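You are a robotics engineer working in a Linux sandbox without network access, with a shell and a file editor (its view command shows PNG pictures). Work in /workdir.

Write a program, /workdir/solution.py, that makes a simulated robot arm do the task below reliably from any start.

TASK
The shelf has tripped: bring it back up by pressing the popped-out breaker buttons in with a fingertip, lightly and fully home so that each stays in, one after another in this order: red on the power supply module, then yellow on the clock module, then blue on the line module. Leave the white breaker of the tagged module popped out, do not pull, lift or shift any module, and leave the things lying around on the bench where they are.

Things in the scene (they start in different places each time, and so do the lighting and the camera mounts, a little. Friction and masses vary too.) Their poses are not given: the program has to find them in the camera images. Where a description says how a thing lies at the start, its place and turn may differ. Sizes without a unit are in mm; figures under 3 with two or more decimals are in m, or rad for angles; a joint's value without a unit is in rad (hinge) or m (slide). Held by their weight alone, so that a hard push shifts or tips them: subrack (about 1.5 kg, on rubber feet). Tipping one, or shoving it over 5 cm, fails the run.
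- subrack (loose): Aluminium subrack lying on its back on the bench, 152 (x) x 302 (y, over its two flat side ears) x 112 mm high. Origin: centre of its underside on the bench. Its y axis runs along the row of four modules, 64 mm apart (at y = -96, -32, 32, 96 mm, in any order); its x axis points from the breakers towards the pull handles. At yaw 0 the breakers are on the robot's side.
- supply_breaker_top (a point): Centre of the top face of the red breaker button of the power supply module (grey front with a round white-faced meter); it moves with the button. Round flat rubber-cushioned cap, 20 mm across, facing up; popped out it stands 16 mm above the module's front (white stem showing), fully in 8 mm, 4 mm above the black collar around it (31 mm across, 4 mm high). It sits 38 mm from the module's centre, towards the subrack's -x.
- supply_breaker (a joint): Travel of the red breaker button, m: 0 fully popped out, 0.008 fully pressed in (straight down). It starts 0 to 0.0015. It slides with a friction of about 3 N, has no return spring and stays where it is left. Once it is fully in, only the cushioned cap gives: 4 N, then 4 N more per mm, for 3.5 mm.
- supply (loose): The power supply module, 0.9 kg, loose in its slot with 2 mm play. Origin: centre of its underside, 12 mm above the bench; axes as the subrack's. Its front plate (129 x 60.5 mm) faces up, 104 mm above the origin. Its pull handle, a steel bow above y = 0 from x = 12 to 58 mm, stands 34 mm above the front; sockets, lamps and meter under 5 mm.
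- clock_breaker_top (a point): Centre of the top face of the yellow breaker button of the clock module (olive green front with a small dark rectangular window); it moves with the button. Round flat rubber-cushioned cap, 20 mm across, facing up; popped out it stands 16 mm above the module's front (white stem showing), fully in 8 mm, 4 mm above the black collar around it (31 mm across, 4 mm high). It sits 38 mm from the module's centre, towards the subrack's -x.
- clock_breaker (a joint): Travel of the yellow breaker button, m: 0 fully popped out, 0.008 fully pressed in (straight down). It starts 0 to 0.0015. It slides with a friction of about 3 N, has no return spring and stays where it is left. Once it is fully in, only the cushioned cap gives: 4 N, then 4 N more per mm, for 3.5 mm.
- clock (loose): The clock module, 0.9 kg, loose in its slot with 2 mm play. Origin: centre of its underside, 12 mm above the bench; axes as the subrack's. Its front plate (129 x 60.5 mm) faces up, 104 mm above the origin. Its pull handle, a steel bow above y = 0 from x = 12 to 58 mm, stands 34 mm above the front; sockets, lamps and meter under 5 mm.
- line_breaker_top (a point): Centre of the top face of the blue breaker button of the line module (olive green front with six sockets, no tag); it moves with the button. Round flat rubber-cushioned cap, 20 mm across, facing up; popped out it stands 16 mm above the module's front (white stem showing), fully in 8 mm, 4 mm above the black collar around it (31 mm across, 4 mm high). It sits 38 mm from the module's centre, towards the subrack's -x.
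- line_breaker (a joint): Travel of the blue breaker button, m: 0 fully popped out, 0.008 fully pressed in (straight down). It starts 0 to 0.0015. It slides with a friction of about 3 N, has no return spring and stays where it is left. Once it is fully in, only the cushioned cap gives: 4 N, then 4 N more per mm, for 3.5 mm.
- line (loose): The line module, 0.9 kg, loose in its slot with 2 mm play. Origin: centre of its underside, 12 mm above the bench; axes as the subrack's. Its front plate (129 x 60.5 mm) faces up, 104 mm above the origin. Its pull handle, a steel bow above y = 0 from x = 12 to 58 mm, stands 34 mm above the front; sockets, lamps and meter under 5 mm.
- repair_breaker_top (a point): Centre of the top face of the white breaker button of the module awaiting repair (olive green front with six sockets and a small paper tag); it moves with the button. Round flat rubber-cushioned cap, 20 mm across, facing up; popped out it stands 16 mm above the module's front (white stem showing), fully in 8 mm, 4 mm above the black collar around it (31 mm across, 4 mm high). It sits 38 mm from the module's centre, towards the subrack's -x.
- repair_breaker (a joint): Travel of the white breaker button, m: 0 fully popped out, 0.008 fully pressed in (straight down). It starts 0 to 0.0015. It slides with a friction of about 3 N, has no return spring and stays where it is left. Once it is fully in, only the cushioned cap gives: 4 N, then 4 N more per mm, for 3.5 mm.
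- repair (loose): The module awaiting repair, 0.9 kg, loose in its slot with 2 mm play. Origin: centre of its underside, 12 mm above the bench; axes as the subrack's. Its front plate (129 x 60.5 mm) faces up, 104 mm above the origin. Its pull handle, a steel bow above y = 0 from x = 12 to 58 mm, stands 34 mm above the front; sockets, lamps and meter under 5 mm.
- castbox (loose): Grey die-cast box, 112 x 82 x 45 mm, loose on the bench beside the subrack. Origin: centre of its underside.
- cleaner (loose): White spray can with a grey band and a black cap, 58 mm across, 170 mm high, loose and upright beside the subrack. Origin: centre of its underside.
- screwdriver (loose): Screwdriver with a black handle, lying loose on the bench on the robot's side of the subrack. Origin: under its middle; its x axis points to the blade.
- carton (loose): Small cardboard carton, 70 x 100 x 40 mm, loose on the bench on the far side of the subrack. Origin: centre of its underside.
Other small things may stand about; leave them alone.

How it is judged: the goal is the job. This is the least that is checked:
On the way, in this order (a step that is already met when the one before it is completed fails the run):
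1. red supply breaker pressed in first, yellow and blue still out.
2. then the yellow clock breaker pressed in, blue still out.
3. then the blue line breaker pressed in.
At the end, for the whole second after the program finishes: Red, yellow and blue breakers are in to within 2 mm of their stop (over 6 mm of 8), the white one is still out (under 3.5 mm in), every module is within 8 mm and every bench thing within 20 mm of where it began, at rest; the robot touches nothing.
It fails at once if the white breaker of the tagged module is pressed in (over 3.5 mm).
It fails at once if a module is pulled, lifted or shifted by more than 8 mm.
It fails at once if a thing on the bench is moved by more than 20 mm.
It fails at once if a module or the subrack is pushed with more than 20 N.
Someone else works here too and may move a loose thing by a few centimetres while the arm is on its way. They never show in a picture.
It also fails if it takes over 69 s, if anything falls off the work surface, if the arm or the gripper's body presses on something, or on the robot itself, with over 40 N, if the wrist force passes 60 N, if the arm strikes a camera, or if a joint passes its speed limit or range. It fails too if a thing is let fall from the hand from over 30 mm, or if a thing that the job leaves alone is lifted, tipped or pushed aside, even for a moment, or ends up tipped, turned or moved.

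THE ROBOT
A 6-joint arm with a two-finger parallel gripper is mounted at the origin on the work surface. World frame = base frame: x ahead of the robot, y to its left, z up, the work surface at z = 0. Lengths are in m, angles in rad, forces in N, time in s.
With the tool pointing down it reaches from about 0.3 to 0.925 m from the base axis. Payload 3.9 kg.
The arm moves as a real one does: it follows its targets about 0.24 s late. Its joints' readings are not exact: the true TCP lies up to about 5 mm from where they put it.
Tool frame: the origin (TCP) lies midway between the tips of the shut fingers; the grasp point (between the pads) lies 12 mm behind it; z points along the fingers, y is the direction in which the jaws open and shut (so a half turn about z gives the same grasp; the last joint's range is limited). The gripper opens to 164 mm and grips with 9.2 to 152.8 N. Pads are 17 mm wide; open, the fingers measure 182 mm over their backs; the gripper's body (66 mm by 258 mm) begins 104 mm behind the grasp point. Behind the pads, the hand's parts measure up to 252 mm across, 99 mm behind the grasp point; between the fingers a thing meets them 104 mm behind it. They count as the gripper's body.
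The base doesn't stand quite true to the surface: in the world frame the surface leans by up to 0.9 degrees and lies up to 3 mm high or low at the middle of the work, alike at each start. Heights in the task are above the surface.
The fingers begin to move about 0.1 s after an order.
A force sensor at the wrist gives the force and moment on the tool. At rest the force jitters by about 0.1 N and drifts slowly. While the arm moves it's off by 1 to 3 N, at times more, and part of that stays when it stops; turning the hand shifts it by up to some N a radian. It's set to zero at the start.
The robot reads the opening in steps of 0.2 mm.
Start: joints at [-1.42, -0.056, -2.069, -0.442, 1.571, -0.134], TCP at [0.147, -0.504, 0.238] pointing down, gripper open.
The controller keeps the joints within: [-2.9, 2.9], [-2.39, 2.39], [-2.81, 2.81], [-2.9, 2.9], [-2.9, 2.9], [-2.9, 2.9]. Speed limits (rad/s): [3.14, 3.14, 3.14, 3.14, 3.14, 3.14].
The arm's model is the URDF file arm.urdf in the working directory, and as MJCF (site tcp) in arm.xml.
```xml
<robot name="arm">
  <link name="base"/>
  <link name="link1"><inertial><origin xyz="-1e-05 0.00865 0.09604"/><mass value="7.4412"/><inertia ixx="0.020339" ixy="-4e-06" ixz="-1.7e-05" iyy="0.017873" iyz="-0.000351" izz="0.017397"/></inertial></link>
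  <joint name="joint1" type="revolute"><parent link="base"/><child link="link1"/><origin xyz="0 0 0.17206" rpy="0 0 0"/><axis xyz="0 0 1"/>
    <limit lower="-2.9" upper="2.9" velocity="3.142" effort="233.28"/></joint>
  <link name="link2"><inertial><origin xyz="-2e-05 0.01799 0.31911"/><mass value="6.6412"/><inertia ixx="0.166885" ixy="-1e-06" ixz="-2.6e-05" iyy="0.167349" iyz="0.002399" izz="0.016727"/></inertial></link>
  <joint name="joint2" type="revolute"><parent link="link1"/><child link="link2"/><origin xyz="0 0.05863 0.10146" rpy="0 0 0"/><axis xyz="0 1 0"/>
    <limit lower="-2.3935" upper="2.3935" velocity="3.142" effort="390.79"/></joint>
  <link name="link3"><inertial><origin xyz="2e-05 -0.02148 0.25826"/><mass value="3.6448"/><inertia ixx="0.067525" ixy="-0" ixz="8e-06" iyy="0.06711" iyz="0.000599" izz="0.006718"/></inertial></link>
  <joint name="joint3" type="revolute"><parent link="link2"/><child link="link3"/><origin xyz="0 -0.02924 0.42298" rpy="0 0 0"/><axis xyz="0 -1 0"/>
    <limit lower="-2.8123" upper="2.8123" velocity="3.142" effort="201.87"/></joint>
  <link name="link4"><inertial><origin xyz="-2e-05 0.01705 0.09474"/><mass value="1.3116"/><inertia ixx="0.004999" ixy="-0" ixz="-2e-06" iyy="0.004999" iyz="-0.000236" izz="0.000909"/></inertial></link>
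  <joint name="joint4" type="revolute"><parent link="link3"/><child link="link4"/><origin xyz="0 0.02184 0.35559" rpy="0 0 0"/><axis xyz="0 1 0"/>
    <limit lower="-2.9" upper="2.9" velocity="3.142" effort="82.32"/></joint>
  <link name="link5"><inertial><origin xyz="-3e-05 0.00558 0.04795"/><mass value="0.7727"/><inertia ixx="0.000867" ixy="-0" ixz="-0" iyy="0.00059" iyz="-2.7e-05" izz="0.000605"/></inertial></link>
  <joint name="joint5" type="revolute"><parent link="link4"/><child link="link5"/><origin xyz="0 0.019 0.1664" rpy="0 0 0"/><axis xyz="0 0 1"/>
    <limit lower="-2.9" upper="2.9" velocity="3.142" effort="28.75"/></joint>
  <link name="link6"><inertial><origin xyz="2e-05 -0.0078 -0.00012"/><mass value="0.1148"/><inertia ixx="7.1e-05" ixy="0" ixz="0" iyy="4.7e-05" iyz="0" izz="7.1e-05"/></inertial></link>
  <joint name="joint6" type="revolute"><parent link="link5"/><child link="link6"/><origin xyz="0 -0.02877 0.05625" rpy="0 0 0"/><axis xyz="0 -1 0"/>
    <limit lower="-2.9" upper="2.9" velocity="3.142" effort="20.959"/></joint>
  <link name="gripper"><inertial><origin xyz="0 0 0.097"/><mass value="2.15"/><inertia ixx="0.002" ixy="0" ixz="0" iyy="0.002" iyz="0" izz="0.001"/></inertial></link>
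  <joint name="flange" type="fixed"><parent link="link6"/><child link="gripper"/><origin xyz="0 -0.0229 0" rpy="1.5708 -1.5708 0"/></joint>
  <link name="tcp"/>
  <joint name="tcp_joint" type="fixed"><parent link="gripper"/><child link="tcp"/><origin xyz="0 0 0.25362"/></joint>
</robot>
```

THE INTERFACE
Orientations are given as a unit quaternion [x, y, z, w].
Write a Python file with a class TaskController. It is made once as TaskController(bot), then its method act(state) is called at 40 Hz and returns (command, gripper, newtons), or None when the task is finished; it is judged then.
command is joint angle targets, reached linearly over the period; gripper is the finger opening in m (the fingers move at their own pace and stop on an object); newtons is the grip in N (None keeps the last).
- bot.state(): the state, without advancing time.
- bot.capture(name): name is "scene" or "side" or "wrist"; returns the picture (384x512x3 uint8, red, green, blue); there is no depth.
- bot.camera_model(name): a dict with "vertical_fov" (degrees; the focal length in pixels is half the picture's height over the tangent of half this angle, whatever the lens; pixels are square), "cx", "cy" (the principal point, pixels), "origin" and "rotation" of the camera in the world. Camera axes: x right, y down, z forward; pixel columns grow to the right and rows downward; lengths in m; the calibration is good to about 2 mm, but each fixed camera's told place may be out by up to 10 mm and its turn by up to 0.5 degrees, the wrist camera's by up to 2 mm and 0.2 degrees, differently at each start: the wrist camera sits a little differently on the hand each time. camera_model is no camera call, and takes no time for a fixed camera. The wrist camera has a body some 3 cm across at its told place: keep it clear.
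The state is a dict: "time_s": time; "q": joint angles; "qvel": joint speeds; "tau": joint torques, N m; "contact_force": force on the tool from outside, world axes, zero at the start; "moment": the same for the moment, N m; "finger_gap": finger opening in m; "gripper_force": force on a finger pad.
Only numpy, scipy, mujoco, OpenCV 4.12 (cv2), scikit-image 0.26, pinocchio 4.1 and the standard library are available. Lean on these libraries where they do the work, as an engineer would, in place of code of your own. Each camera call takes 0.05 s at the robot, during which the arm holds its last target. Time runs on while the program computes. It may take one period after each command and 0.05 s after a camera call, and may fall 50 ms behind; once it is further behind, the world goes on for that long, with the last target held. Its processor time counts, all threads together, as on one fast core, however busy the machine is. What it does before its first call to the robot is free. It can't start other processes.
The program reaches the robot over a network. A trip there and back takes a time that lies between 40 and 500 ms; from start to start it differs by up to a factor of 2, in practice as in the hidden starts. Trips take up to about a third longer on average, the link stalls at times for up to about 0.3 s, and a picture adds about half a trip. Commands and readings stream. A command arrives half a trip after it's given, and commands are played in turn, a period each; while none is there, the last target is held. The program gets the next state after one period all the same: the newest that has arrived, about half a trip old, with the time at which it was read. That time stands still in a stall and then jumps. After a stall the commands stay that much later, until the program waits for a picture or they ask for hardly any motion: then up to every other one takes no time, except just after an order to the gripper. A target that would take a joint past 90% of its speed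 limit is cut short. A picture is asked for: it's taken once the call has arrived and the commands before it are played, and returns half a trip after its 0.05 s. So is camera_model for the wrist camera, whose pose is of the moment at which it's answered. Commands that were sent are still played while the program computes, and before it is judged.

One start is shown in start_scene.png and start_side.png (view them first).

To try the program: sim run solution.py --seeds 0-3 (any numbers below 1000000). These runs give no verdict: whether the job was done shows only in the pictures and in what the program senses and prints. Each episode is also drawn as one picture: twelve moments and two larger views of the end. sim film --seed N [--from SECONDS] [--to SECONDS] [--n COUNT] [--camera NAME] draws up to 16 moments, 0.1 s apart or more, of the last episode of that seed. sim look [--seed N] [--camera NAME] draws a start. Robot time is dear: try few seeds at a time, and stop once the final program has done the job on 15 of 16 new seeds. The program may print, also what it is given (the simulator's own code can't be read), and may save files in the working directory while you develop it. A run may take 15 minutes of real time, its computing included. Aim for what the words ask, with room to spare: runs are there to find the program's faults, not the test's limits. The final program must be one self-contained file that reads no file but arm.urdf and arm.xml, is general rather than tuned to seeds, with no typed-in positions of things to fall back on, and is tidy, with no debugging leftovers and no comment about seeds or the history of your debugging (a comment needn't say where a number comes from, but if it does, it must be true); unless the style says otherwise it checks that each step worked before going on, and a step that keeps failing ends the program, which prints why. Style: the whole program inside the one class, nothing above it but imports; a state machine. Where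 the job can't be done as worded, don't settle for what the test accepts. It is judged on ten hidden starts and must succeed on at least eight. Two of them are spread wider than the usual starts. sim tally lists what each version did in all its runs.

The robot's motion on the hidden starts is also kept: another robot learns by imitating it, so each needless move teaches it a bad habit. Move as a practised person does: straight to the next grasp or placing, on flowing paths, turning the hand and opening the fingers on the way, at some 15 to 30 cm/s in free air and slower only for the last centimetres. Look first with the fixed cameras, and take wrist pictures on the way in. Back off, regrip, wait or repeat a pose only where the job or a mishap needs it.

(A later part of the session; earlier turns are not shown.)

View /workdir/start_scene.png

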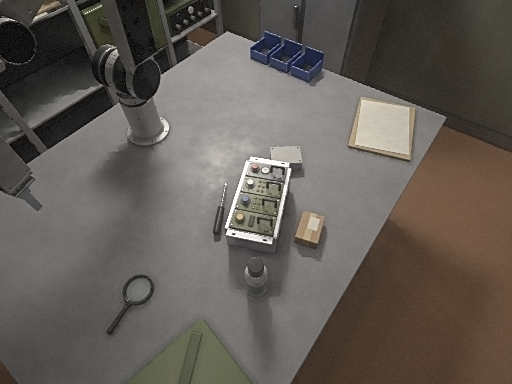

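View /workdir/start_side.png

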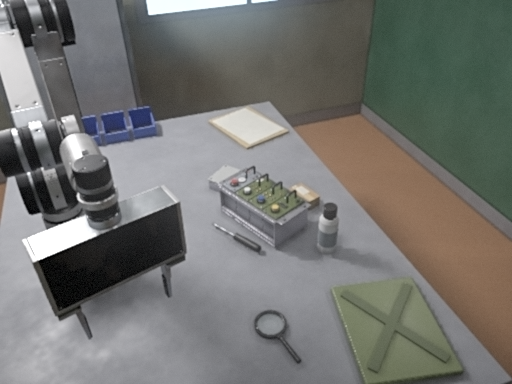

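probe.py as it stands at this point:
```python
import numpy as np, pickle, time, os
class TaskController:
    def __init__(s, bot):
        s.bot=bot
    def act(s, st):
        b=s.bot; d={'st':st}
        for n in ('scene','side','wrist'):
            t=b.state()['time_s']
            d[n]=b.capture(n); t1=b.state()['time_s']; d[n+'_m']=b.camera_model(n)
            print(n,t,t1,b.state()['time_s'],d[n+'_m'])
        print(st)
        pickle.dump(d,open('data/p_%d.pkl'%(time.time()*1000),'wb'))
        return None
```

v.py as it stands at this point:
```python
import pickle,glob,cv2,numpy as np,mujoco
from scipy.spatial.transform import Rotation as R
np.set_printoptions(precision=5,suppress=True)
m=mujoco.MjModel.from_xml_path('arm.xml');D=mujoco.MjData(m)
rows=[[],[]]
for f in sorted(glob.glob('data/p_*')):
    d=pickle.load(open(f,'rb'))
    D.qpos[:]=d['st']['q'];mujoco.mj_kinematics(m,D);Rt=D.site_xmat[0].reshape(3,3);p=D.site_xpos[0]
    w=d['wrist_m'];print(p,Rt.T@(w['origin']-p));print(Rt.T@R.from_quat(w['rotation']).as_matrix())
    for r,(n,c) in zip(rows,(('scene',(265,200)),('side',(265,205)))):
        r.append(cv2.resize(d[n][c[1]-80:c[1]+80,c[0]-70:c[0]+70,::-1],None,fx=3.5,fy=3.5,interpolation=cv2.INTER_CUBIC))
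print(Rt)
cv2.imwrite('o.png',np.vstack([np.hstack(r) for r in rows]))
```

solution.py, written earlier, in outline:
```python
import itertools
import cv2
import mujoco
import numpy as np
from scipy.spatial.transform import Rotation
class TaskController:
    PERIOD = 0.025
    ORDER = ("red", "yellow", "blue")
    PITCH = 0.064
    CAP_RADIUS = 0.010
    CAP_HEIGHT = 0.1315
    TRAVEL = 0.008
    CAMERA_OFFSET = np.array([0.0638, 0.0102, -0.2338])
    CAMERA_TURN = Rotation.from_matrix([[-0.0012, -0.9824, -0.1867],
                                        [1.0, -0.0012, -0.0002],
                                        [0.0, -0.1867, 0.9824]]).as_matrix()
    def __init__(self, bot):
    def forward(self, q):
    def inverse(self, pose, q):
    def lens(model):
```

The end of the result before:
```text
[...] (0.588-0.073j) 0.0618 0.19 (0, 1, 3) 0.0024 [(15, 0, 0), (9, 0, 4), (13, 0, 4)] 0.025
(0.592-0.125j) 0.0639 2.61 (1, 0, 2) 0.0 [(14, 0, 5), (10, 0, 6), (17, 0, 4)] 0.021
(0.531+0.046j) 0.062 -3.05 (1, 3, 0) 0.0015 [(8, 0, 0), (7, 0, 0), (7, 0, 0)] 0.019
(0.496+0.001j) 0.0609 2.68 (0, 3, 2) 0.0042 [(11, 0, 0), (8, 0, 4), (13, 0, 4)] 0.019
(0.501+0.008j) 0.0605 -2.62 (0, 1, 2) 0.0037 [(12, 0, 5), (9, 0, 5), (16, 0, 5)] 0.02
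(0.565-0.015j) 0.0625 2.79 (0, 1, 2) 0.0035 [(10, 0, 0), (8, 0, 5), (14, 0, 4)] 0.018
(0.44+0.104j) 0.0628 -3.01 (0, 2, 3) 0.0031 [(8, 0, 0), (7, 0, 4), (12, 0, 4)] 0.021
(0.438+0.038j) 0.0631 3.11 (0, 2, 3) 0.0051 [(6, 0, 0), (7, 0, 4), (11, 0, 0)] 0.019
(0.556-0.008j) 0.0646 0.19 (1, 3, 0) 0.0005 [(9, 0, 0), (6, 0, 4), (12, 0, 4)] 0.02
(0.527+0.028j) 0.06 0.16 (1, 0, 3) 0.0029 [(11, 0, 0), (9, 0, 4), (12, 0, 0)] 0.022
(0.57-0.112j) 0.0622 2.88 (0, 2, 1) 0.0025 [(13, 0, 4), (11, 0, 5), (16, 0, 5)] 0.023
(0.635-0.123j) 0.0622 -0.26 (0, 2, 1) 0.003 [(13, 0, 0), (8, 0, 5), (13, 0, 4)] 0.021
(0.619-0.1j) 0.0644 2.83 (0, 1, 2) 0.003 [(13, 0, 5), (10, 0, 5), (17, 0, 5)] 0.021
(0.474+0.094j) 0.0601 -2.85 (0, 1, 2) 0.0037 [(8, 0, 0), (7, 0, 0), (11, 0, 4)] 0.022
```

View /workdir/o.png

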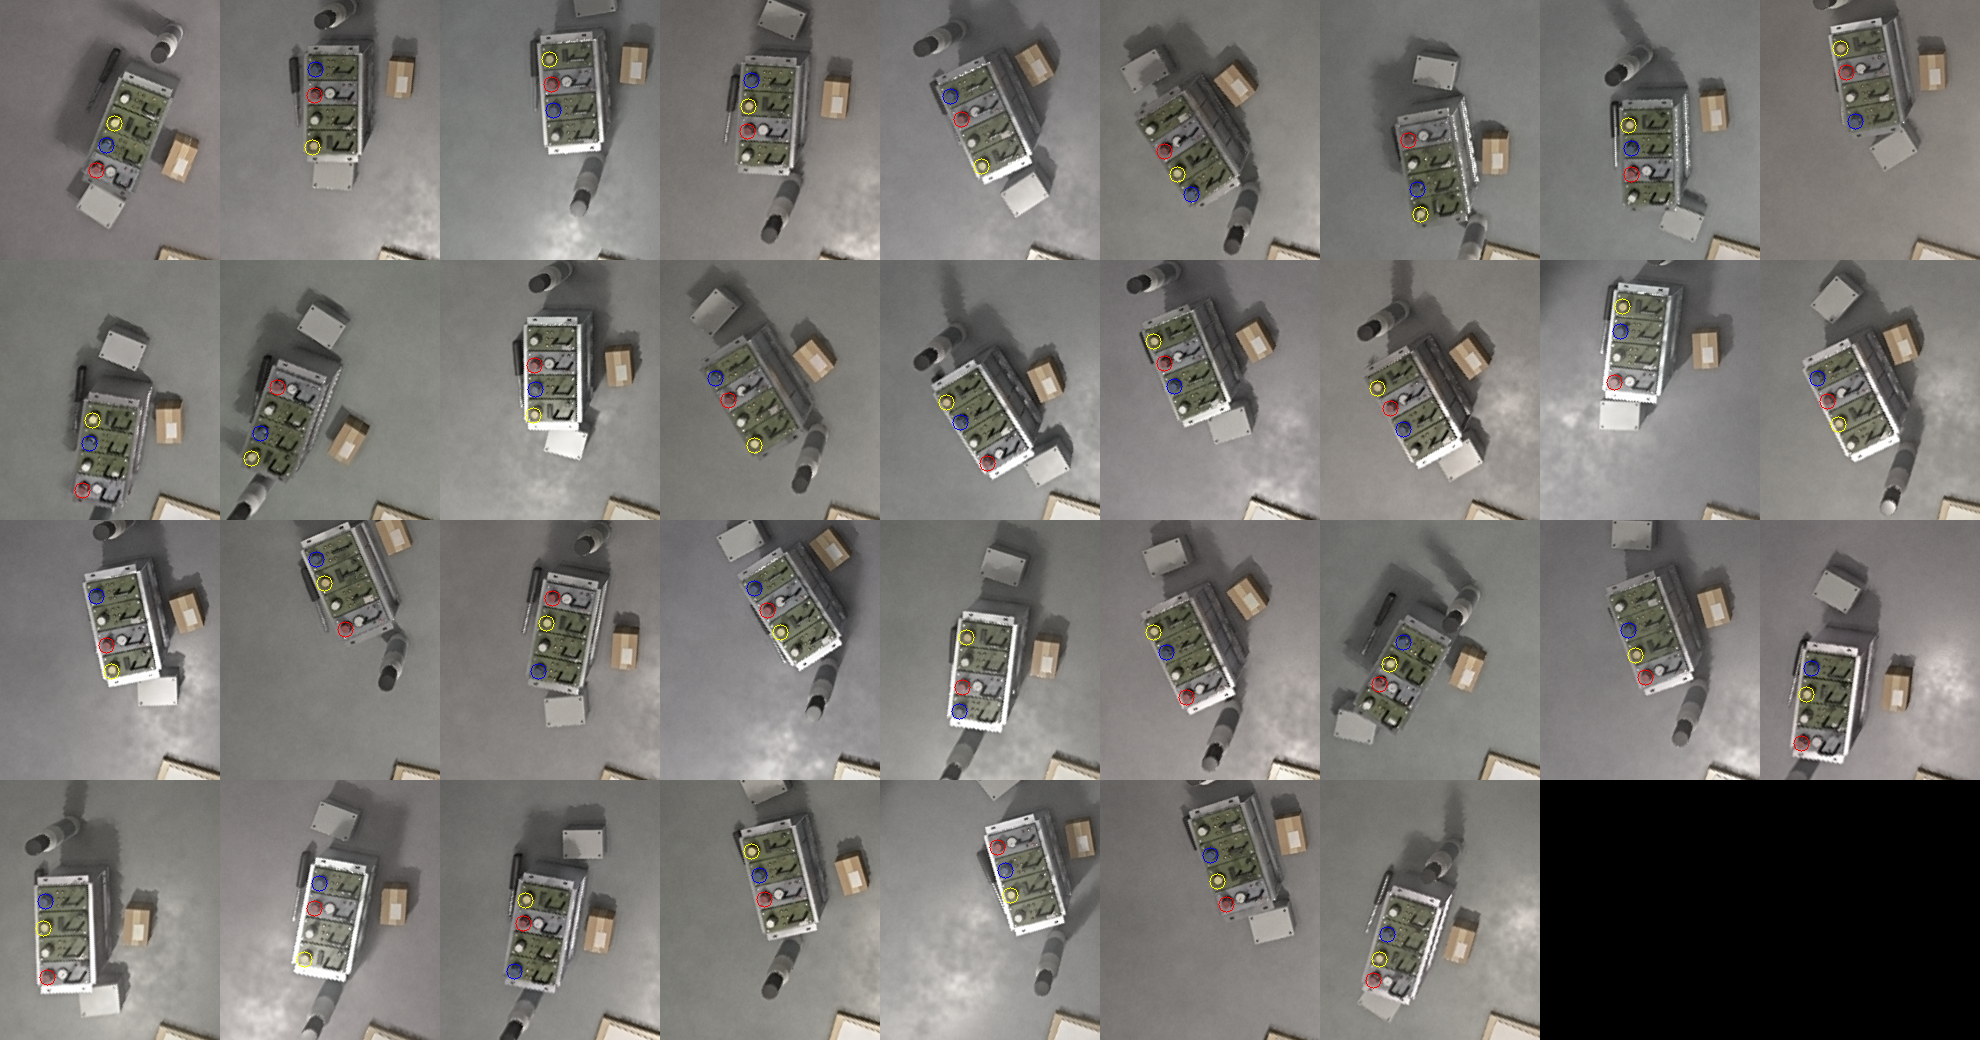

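```bash
cd /workdir; (sed 's/^class TaskController/class Base/' solution.py; cat <<'E'
import pickle,time
class TaskController(Base):
    def __init__(s,bot):
        super().__init__(bot); s.g=s.run(); s.log=[]; s.pics=[]
    def act(s,st):
        s.st=st
        try: q=next(s.g)
        except StopIteration:
            pickle.dump((s.log,s.pics),open('data/w_%d.pkl'%(time.time()*1000),'wb')); return None
        s.log.append((st,q,s.pose.copy())); return q,0.0,20.
    def go(s,goal,T,hold=0):
        a=s.pose.copy();n=int(T/.025)
        for i in range(1,n+1+hold):
            u=min(i/n,1);u=u**3*(10-15*u+6*u*u)
            s.pose=a+(goal-a)*u; s.q=s.inverse(s.pose,s.q); yield s.q
    def pic(s):
        im=s.bot.capture('wrist'); s.pics.append((im,s.bot.state(),s.bot.camera_model('wrist'),len(s.log)))
    def run(s):
        m=s.bot.camera_model('scene')
        r=s.find_caps(s.bot.capture('scene'),s.lens(m),m['origin'],Rotation.from_quat(m['rotation']).as_matrix(),.1315,(.25,-.5),(.7,1.),.0025)
        print(r)
        s.q=s.st['q'];p,R=s.forward(s.q);s.pose=np.r_[p,np.arctan2(R[1,0],R[0,0])]
        d=r[1]/1j/abs(r[1]); d*=np.sign(d.real); yaw=np.angle(d)
        P=lambda c,z:np.array([c.real,c.imag,z,yaw])
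        yield from s.go(P(r[0][0]-.025*d,.22),3.,20); s.pic()
        yield from s.go(P(r[0][0]-.012*d,.18),.8,20); s.pic()
        yield from s.go(P(r[0][0],.155),.8,0)
        for i in range(30):
            s.pose[2]-=.012*.025; s.q=s.inverse(s.pose,s.q); yield s.q
        yield from s.go(s.pose.copy(),.5); s.pic()
        yield from s.go(P(r[0][1]-.012*d,.18),1.2,20); s.pic()
        yield from s.go(P(r[0][2]-.012*d,.18),1.2,20); s.pic()
E
) > probe.py; sim run probe.py --seeds 0-2; ls pics | tail -5
cat > v.py <<'E'
import pickle,glob,cv2,numpy as np
rows=[]
for f in sorted(glob.glob('data/w_*')):
    log,pics=pickle.load(open(f,'rb'))
    rows.append(np.hstack([p[0][:290,:,::-1] for p in pics[:4]]))
cv2.imwrite('o.png',np.vstack(rows))
E
python v.py
```

View /workdir/o.png

```text
seed 0: ran (15.38 s)
  peaks (forces smoothed over 0.04 s; joint_speed as a share of its limit): {'wrist_N': 1.03, 'joint_speed': 0.23}
  printed:
    (array([0.6025-0.14j  , 0.5975-0.2025j, 0.6075-0.075j ]), np.complex128(0.004999999999999949+0.06375j), (1, 0, 2), np.float64(0.0008333333333333526))
seed 1: ran (15.56 s, 0.06 s of it while the program computed)
  peaks (forces smoothed over 0.04 s; joint_speed as a share of its limit): {'wrist_N': 1.03, 'joint_speed': 0.33}
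  printed:
    (array([0.565+0.075j , 0.61 -0.0425j, 0.59 +0.0125j]), np.complex128(0.02250000000000002-0.058750000000000024j), (0, 2, 1), np.float64(0.003004626062886789))
seed 2: ran (16.47 s)
  peaks (forces smoothed over 0.04 s; joint_speed as a share of its limit): {'wrist_N': 0.91, 'joint_speed': 0.28}
  printed:
    (array([0.5425-0.0225j, 0.545 -0.085j , 0.5525-0.15j  ]), np.complex128(0.0050000000000000044-0.06375j), (0, 1, 2), np.float64(0.0018633899812498553))
seed 0 drawn, picture: /workdir/pics/film_7_0.png
seed 1 drawn, picture: /workdir/pics/film_7_1.png
seed 2 drawn, picture: /workdir/pics/film_7_2.png
3 run
look_5.png
look_6.png
look_7.png
look_8.png
look_9.png
```

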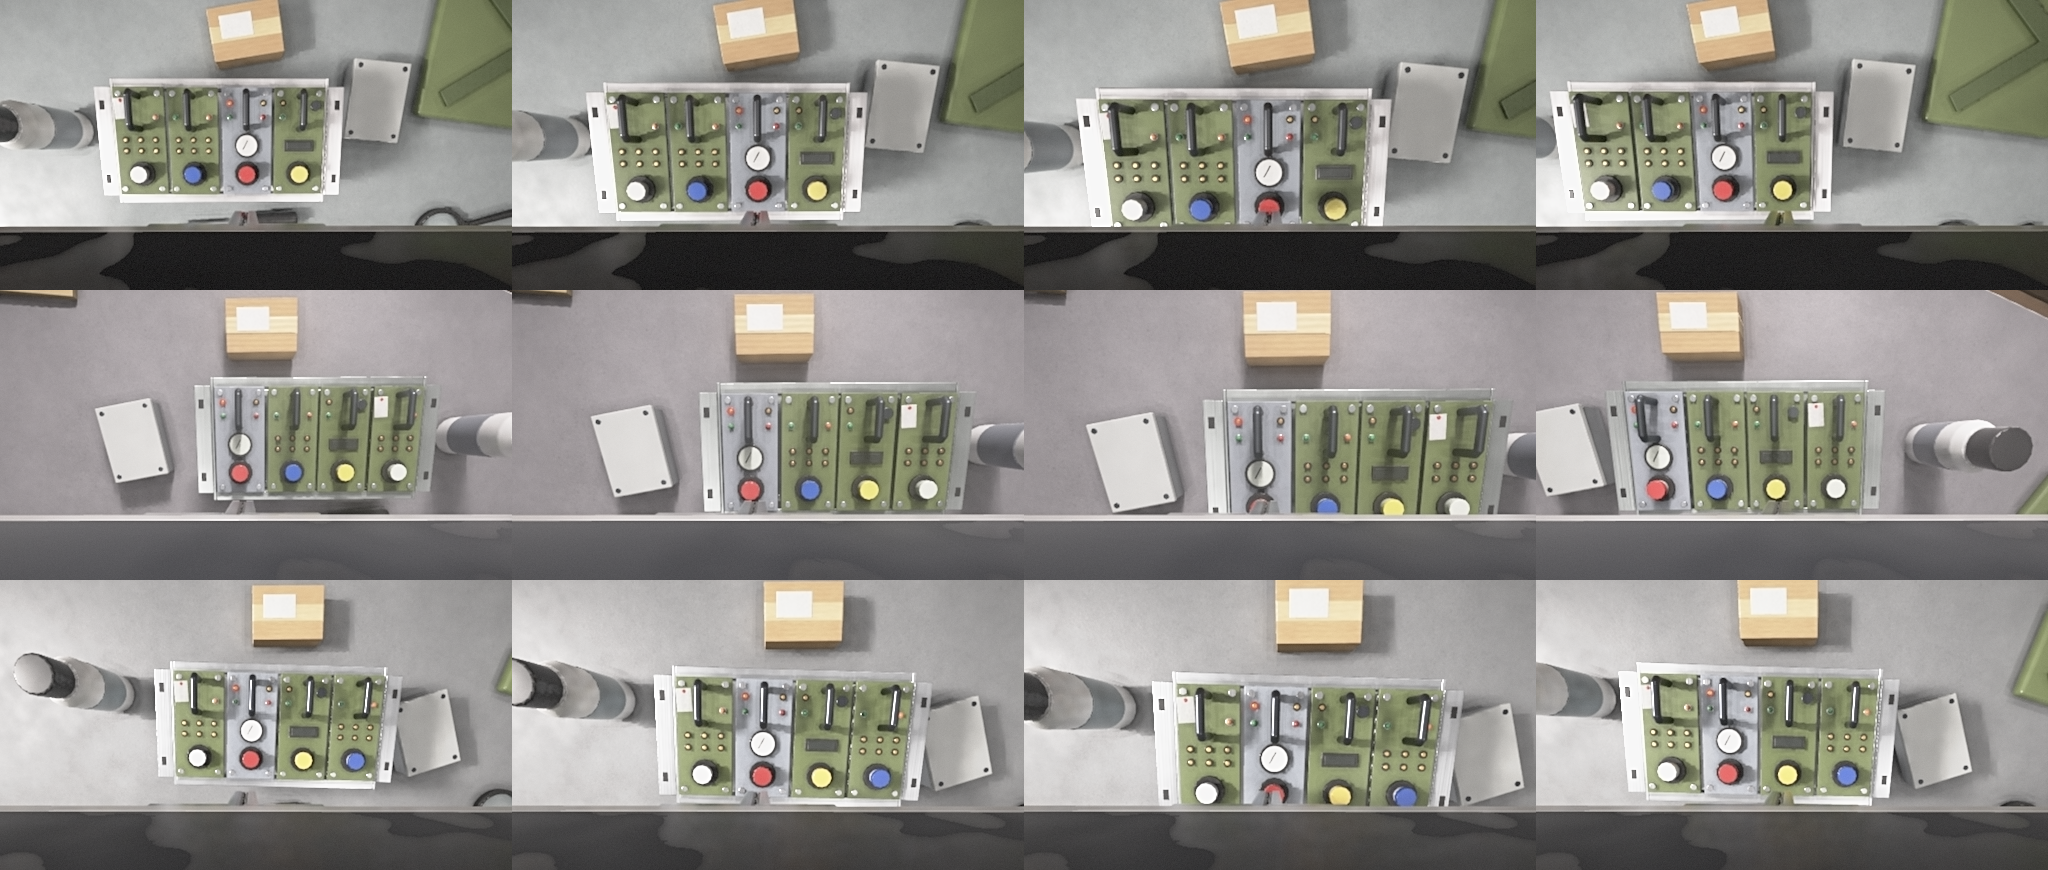

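```bash
cd /workdir; cat > a.py <<'E'
import pickle,glob,cv2,numpy as np
from scipy.spatial.transform import Rotation as R
from scipy.optimize import least_squares
from solution import *
np.set_printoptions(precision=4,suppress=True,linewidth=200)
T=TaskController(None)
crops=[]
for f in sorted(glob.glob('data/w_*')):
    log,pics=pickle.load(open(f,'rb'))
    t=np.array([l[0]['time_s'] for l in log]);P=np.array([T.forward(l[0]['q'])[0] for l in log]);C=np.array([l[2][:3] for l in log])
    F=np.array([l[0]['contact_force'] for l in log])
    print(f)
    if not crops:
      for i in list(range(0,140,4))+list(range(190,274,2)): print(i,round(t[i],3),C[i]*1e3,(P[i]-C[i])*1e3,F[i].round(2),round(log[i][0]['finger_gap'],4))
    for im,st,m,n in pics:
        p,Rt=T.forward(st['q'])
        print(n,t[n-1],st['time_s'],(p-C[n-1])*1e3,Rt.T@(m['origin']-p))
        r=T.find_caps(im,T.lens(m),m['origin'],R.from_quat(m['rotation']).as_matrix(),.1315,(p[0]-.15,p[1]-.25),(.3,.5),.001)
        print('   ',r and (r[0],abs(r[1]),r[3]),[s[:2] for s in T.dbg[3]])
    crops.append(cv2.resize(np.hstack([p[0][160:235,190:300,::-1] for p in pics[1:4]]),None,fx=5,fy=5,interpolation=cv2.INTER_CUBIC))
cv2.imwrite('o.png',np.vstack(crops))
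E
python a.py
```

View /workdir/o.png

View /workdir/pics/film_7_1.png

```text
data/w_1799221423812.pkl
0 0.0 [ 147.4337 -503.4457  238.0198] [-0.0025 -0.0021  0.0001] [0. 0. 0.] 0.1641
4 0.392 [ 147.7233 -503.1998  238.0077] [-0.292  -0.2488  0.0447] [ 0.04 -0.02 -0.07] 0.1641
8 0.508 [ 149.0479 -502.0745  237.9522] [-1.6155 -1.3744  0.1007] [-0.02 -0.02 -0.13] 0.1641
12 0.6 [ 152.05   -499.5243  237.8264] [-4.6178 -3.9245  0.227 ] [-0.02 -0.16  0.01] 0.1641
16 0.7 [ 157.2094 -495.1414  237.6103] [-9.777  -8.3106  0.4975] [-0.2  -0.05 -0.05] 0.1623
20 0.817 [ 164.8565 -488.6453  237.2899] [-17.4061 -14.8059   0.96  ] [-0.37 -0.34  0.01] 0.148
24 0.908 [ 175.1843 -479.872   236.8573] [-27.1774 -23.0072   1.2805] [-0.18 -0.3  -0.18] 0.1345
28 1.0 [ 188.2617 -468.7629  236.3094] [-38.8724 -32.9201   1.6953] [-0.29 -0.2  -0.31] 0.1209
32 1.108 [ 204.0462 -455.3542  235.6482] [-51.3982 -43.6068   2.1808] [-0.5  -0.27 -0.19] 0.1048
36 1.192 [ 222.3963 -439.766   234.8794] [-65.682  -55.8093   2.7719] [-0.67 -0.53 -0.08] 0.0924
40 1.292 [ 243.0846 -422.1916  234.0127] [-79.3912 -67.5794   3.3563] [-1.39 -0.84 -0.07] 0.0773
44 1.4 [ 265.8105 -402.8863  233.0607] [-91.7092 -78.2416   3.9008] [-1.    0.34 -0.39] 0.0612
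48 1.5 [ 290.2126 -382.157   232.0384] [-103.748   -88.7202    4.4407] [-0.98  0.19 -0.09] 0.0464
52 1.608 [ 315.8819 -360.3513  230.9631] [-113.0775  -96.9976    4.8861] [-1.3   0.52  0.52] 0.0303
56 1.708 [ 342.3744 -337.8462  229.8532] [-121.8797 -104.8179    5.2805] [-0.98 -0.1  -0.17] 0.0154
60 1.817 [ 369.2237 -315.0382  228.7284] [-126.9496 -109.5494    5.5137] [-1.89 -0.1  -0.69] 0.0023
64 1.908 [ 395.9537 -292.3313  227.6086] [-133.395  -115.3922    5.7938] [-1.41 -0.71  0.09] 0.0005
68 2.008 [ 422.0919 -270.1274  226.5137] [-135.8068 -117.8166    5.8938] [-1.47 -0.8   0.07] 0.0005
72 2.108 [ 447.1812 -248.8143  225.4626] [-135.9144 -118.1839    5.9774] [-2.34 -0.08 -0.34] 0.0005
76 2.208 [ 470.7936 -228.7559  224.4734] [-133.8133 -116.3295    6.0387] [-3.75 -0.66  0.63] 0.0005
80 2.317 [ 492.5424 -210.2806  223.5623] [-127.6228 -110.2294    5.029 ] [-3.12  0.85  1.14] 0.0005
84 2.4 [ 512.0949 -193.671   222.7432] [-125.3703 -108.3614    5.0108] [-2.74 -0.51 -0.74] 0.0005
88 2.508 [ 529.1855 -179.1527  222.0272] [-114.6361  -99.159     4.6483] [-3.8  -1.17 -0.86] 0.0005
92 2.608 [ 543.6283 -166.8838  221.4222] [-104.3376  -90.2137    4.2889] [-3.29 -0.87 -0.43] 0.0005
96 2.717 [ 555.3295 -156.9437  220.932 ] [-90.745  -78.3455   3.7816] [-2.87  0.61 -1.06] 0.0005
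100 2.808 [ 564.3009 -149.3227  220.5562] [-79.882  -68.7743   3.3519] [-3.1  -0.78 -0.36] 0.0005
104 2.908 [ 570.6717 -143.9108  220.2893] [-66.5735 -57.0427   2.7879] [-3.11 -1.38 -0.28] 0.0005
108 3.008 [ 574.7022 -140.4869  220.1204] [-53.2232 -45.255    2.1938] [-4.6  -2.04  0.19] 0.0005
112 3.108 [ 576.7957 -138.7085  220.0327] [-40.431  -33.9514   1.6001] [-3.02 -0.29 -0.15] 0.0005
116 3.208 [ 577.5118 -138.1002  220.0027] [-28.6013 -23.91     1.1792] [-4.05 -1.67 -0.18] 0.0005
120 3.308 [ 577.5765 -138.0452  220.    ] [-18.5534 -15.7275   0.9141] [-3.36 -1.89 -0.29] 0.0005
124 3.408 [ 577.5765 -138.0452  220.    ] [-11.036   -9.643    0.7035] [-4.46 -1.7   0.06] 0.0005
128 3.508 [ 577.5765 -138.0452  220.    ] [-6.0469 -5.428   0.461 ] [-3.81 -1.37 -0.5 ] 0.0005
132 3.617 [ 577.5765 -138.0452  220.    ] [-2.9287 -2.6562  0.2138] [-4.4  -1.83 -0.48] 0.0005
136 3.708 [ 577.5765 -138.0452  220.    ] [-1.5106 -1.4069  0.1225] [-4.4  -2.03 -0.23] 0.0005
190 5.75 [ 590.5367 -139.0617  180.    ] [-0.6991  0.0529  2.1059] [-4.28 -2.14 -0.17] 0.0005
192 5.808 [ 590.5402 -139.062   179.9927] [-0.4213  0.025   1.4253] [-4.29 -1.73 -0.18] 0.0005
194 6.542 [ 590.622  -139.0684  179.8219] [-0.0786  0.0061  0.1981] [-4.45 -1.84 -0.01] 0.0005
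196 6.592 [ 590.8928 -139.0896  179.2559] [-0.3505  0.0294  0.7599] [-4.43 -1.79 -0.11] 0.0005
198 6.642 [ 591.4141 -139.1305  178.1666] [-0.8717  0.0689  1.8461] [-4.34 -1.99  0.06] 0.0005
200 6.692 [ 592.2017 -139.1923  176.5206] [-1.6618  0.1335  3.4865] [-4.48 -1.88  0.02] 0.0005
202 6.742 [ 593.235  -139.2733  174.3614] [-2.6949  0.2135  5.6443] [-4.47 -1.82 -0.03] 0.0005
204 6.792 [ 594.4642 -139.3697  171.7926] [-3.924   0.3092  8.2124] [-4.39 -1.85 -0.03] 0.0005
206 6.833 [ 595.8192 -139.476   168.961 ] [-5.2816  0.417  11.038 ] [-4.65 -1.78  0.09] 0.0005
208 6.892 [ 597.2175 -139.5857  166.039 ] [-6.6681  0.5219 13.9364] [-4.45 -2.01  0.3 ] 0.0005
210 6.942 [ 598.5725 -139.692   163.2074] [-7.9469  0.6008 16.6874] [-4.56 -1.82  0.15] 0.0005
212 7.0 [ 599.8017 -139.7884  160.6386] [-8.9628  0.6735 18.9738] [-4.59 -1.71  0.23] 0.0005
214 7.042 [ 600.835  -139.8694  158.4794] [-9.777   0.7465 20.7077] [-4.63 -1.94  0.41] 0.0005
216 7.092 [ 601.6227 -139.9312  156.8334] [-10.1745   0.7865  21.5289] [-4.93 -1.71  0.42] 0.0005
218 7.142 [ 602.1439 -139.9721  155.7441] [-10.1186   0.7853  21.4247] [-4.72 -1.76  0.89] 0.0005
220 7.183 [ 602.4148 -139.9933  155.1781] [-9.7775  0.7585 20.6995] [-4.79 -1.68  0.53] 0.0005
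222 7.233 [ 602.4965 -139.9997  155.0073] [-9.0151  0.7021 19.0339] [-4.57 -1.5   0.16] 0.0005
224 7.292 [ 602.5 -140.   154.7] [-7.8689  0.6138 16.8743] [-4.86 -1.96 -0.03] 0.0005
226 7.333 [ 602.5 -140.   154.1] [-6.9715  0.5429 15.5469] [-4.46 -2.11 -0.01] 0.0005
228 7.392 [ 602.5 -140.   153.5] [-5.6791  0.4431 13.3413] [-4.62 -1.8   0.6 ] 0.0005
230 7.442 [ 602.5 -140.   152.9] [-4.6014  0.3651 11.5769] [-4.66 -1.63 -0.35] 0.0005
232 7.492 [ 602.5 -140.   152.3] [-3.6046  0.2937  9.9927] [-4.43 -1.75  0.16] 0.0005
234 7.55 [ 602.5 -140.   151.7] [-2.6027  0.2192  8.4166] [-4.15 -1.78 -0.26] 0.0005
236 7.592 [ 602.5 -140.   151.1] [-2.0126  0.1762  7.7607] [-4.32 -1.91 -0.44] 0.0005
238 7.633 [ 602.5 -140.   150.5] [-1.5211  0.1346  7.3474] [-4.41 -1.95 -0.25] 0.0005
240 7.7 [ 602.5 -140.   149.9] [-0.925   0.0801  6.6723] [-4.42 -1.86 -0.21] 0.0005
242 7.75 [ 602.5 -140.   149.3] [-0.6201  0.0498  6.4797] [-4.59 -1.84 -0.08] 0.0005
244 7.775 [ 602.5 -140.   148.7] [-0.5034  0.0382  6.7131] [-4.4  -1.79 -0.04] 0.0005
246 7.833 [ 602.5 -140.   148.1] [-0.3068  0.0211  6.5101] [-4.48 -1.86  0.16] 0.0005
248 7.892 [ 602.5 -140.   147.5] [-0.1826  0.0119  6.36  ] [-4.23 -1.85  0.15] 0.0005
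250 7.942 [ 602.5 -140.   146.9] [-0.112   0.006   6.3362] [-4.47 -1.8   0.16] 0.0005
252 7.992 [ 602.5 -140.   146.3] [-0.0668 -0.0008  6.318 ] [-4.68 -2.2  -0.01] 0.0005
254 8.042 [ 602.5 -140.   146. ] [-0.0399 -0.0006  6.0002] [-4.54 -1.82 -0.02] 0.0005
256 8.083 [ 602.5 -140.   146. ] [-0.0225 -0.0011  5.4912] [-4.33 -1.8   0.09] 0.0005
258 8.133 [ 602.5 -140.   146. ] [-0.0135 -0.0009  4.8774] [-4.43 -2.02 -0.13] 0.0005
260 8.2 [ 602.5 -140.   146. ] [-0.0045 -0.0029  4.0632] [-4.51 -1.94  0.05] 0.0005
262 8.242 [ 602.5 -140.   146. ] [-0.0002 -0.0014  3.5582] [-4.52 -1.97  0.29] 0.0005
264 8.292 [ 602.5 -140.   146. ] [ 0.0034 -0.0007  2.9519] [-4.37 -1.95 -0.03] 0.0005
266 8.325 [ 602.5 -140.   146. ] [ 0.0053 -0.0011  2.5487] [-4.51 -2.46  0.24] 0.0005
268 8.383 [ 602.5 -140.   146. ] [-0.0011  0.0013  1.8494] [-4.69 -1.97  0.16] 0.0005
270 8.442 [ 602.5 -140.   146. ] [-0.0191  0.0075  1.2517] [-4.81 -1.98  0.  ] 0.0005
272 8.492 [ 602.5 -140.   146. ] [-0.0248  0.0104  0.8698] [-4.4  -2.   -0.02] 0.0005
140 3.7917 4.25 [-0.0278 -0.0473  0.0133] [ 0.0639  0.0101 -0.2337]
    (array([0.6055-0.1391j, 0.6005-0.2011j, 0.6095-0.0751j]), np.float64(0.0631605098142819), np.float64(0.0007453559924999223)) [array([39.9705, 14.9556], dtype=float32), array([25.9546, 11.4063], dtype=float32), array([45.6989,  9.8294], dtype=float32)]
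192 5.775 6.2167 [ 0.0115 -0.0062  0.1276] [ 0.0639  0.0102 -0.2336]
    (array([0.6055-0.1391j, 0.6015-0.2011j, 0.6105-0.0761j]), np.float64(0.06266179059043876), np.float64(0.000471404520791019)) [array([41.1359, 15.3294], dtype=float32), array([27.2182, 12.9498], dtype=float32), array([46.6992,  9.8517], dtype=float32)]
274 8.525 8.975 [ 0.01   -0.0021  0.041 ] [ 0.0638  0.0102 -0.2337]
    (array([0.6085-0.14j , 0.6005-0.201j, 0.6105-0.076j]), np.float64(0.06269968101992227), np.float64(0.002236067977499891)) [array([31.4429, 14.9221], dtype=float32), array([26.346 , 13.0426], dtype=float32), array([46.2667,  9.7144], dtype=float32)]
341 10.8917 11.3417 [ 0.0135  0.1106 -0.064 ] [ 0.0638  0.0103 -0.2338]
    (array([0.6066-0.1415j, 0.6016-0.2025j, 0.6106-0.0775j]), np.float64(0.06266179059043876), np.float64(0.001054092553389449)) [array([40.7593, 13.117 ], dtype=float32), array([30.0467, 12.9202], dtype=float32), array([40.9707, 10.2416], dtype=float32)]
408 13.2333 13.7167 [-0.0098 -0.1323 -0.004 ] [ 0.0638  0.0101 -0.2337]
    (array([0.6055-0.1372j, 0.6005-0.1992j, 0.6095-0.0742j]), np.float64(0.06266179059043876), np.float64(0.0004714045207910975)) [array([37.7161, 15.7389], dtype=float32), array([26.8423, 13.2984], dtype=float32), array([47.8868,  9.4456], dtype=float32)]
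data/w_1799221424135.pkl
140 3.825 4.3333 [-0.0305 -0.0557  0.0018] [ 0.0639  0.0101 -0.2337]
    (array([0.5546+0.081j, 0.5996-0.035j, 0.5776+0.022j]), np.float64(0.06221133337262594), np.float64(0.0007453559924999036)) [array([35.4093, 14.0429], dtype=float32), array([27.0027, 12.0288], dtype=float32), array([44.5825,  8.8688], dtype=float32)]
192 5.8583 6.3083 [ 0.0167 -0.0008  0.1129] [ 0.0639  0.0102 -0.2336]
    (array([0.5548+0.0807j, 0.5998-0.0353j, 0.5778+0.0217j]), np.float64(0.06221133337262593), np.float64(0.000745355992499913)) [array([36.9085, 14.491 ], dtype=float32), array([28.3457, 12.4518], dtype=float32), array([45.9718, 10.0701], dtype=float32)]
274 8.5917 9.075 [0.0095 0.0006 0.0398] [ 0.0638  0.0102 -0.2337]
    (array([0.624+0.127j, 0.596+0.013j, 0.588-0.042j]), np.float64(0.05775051903645187), np.float64(0.002710523708715699)) [array([11.1447,  7.1575], dtype=float32), array([29.6846, 11.0435], dtype=float32), array([37.7535, 12.6489], dtype=float32)]
341 10.9917 11.475 [-0.0284  0.138  -0.0335] [ 0.0638  0.0103 -0.2337]
    (array([0.5568+0.0793j, 0.6018-0.0377j, 0.5798+0.0203j]), np.float64(0.06267774724732854), np.float64(0.00047140452079100426)) [array([40.5821, 13.7029], dtype=float32), array([30.2637, 14.8699], dtype=float32), array([45.0125, 12.8303], dtype=float32)]
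408 13.4 13.875 [ 0.0149 -0.0585 -0.0049] [ 0.0639  0.0101 -0.2337]
    (array([0.5558+0.0801j, 0.6008-0.0369j, 0.5788+0.0211j]), np.float64(0.06267774724732854), np.float64(0.00047140452079108287)) [array([36.6739, 13.9995], dtype=float32), array([28.5318, 13.1815], dtype=float32), array([44.4265, 10.3067], dtype=float32)]
data/w_1799221424641.pkl
140 3.85 4.4333 [-0.0244 -0.0361  0.002 ] [ 0.0639  0.0101 -0.2337]
    (array([0.5396-0.0265j, 0.5436-0.0885j, 0.5466-0.1505j]), np.float64(0.0620987117418711), np.float64(0.0003333333333332966)) [array([38.7967, 16.2497], dtype=float32), array([25.6411, 13.8185], dtype=float32), array([47.6823, 11.2473], dtype=float32)]
192 6.0583 6.6583 [0.0163 0.0004 0.0769] [ 0.0639  0.0102 -0.2336]
    (array([0.5406-0.0264j, 0.5436-0.0884j, 0.5476-0.1494j]), np.float64(0.0615995129850878), np.float64(0.0004714045207910092)) [array([40.1227, 16.1453], dtype=float32), array([26.4463, 13.6926], dtype=float32), array([47.4315, 11.7005], dtype=float32)]
274 8.9833 9.5667 [ 0.0089 -0.001   0.0323] [ 0.0638  0.0102 -0.2337]
    (array([0.5445-0.0275j, 0.5445-0.0885j, 0.5485-0.1495j]), np.float64(0.06103277807866851), np.float64(0.0013333333333332975)) [array([16.1608, 13.4352], dtype=float32), array([31.6167, 12.1904], dtype=float32), array([40.9941, 11.5778], dtype=float32)]
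341 11.5417 12.1167 [-0.0033  0.0648 -0.0394] [ 0.0638  0.0102 -0.2338]
    (array([0.541-0.0279j, 0.544-0.0899j, 0.548-0.1519j]), np.float64(0.0620987117418711), np.float64(0.0003333333333332966)) [array([39.5576, 16.645 ], dtype=float32), array([26.7137, 13.9201], dtype=float32), array([49.6433, 11.5032], dtype=float32)]
408 14.0917 14.675 [0.0024 0.0624 0.0044] [ 0.0638  0.0102 -0.2337]
    (array([0.5415-0.0289j, 0.5455-0.0919j, 0.5495-0.1539j]), np.float64(0.06262786919575022), np.float64(0.00033333333333333826)) [array([34.9469, 17.433 ], dtype=float32), array([25.4386, 15.0287], dtype=float32), array([50.8104, 10.9611], dtype=float32)]
```

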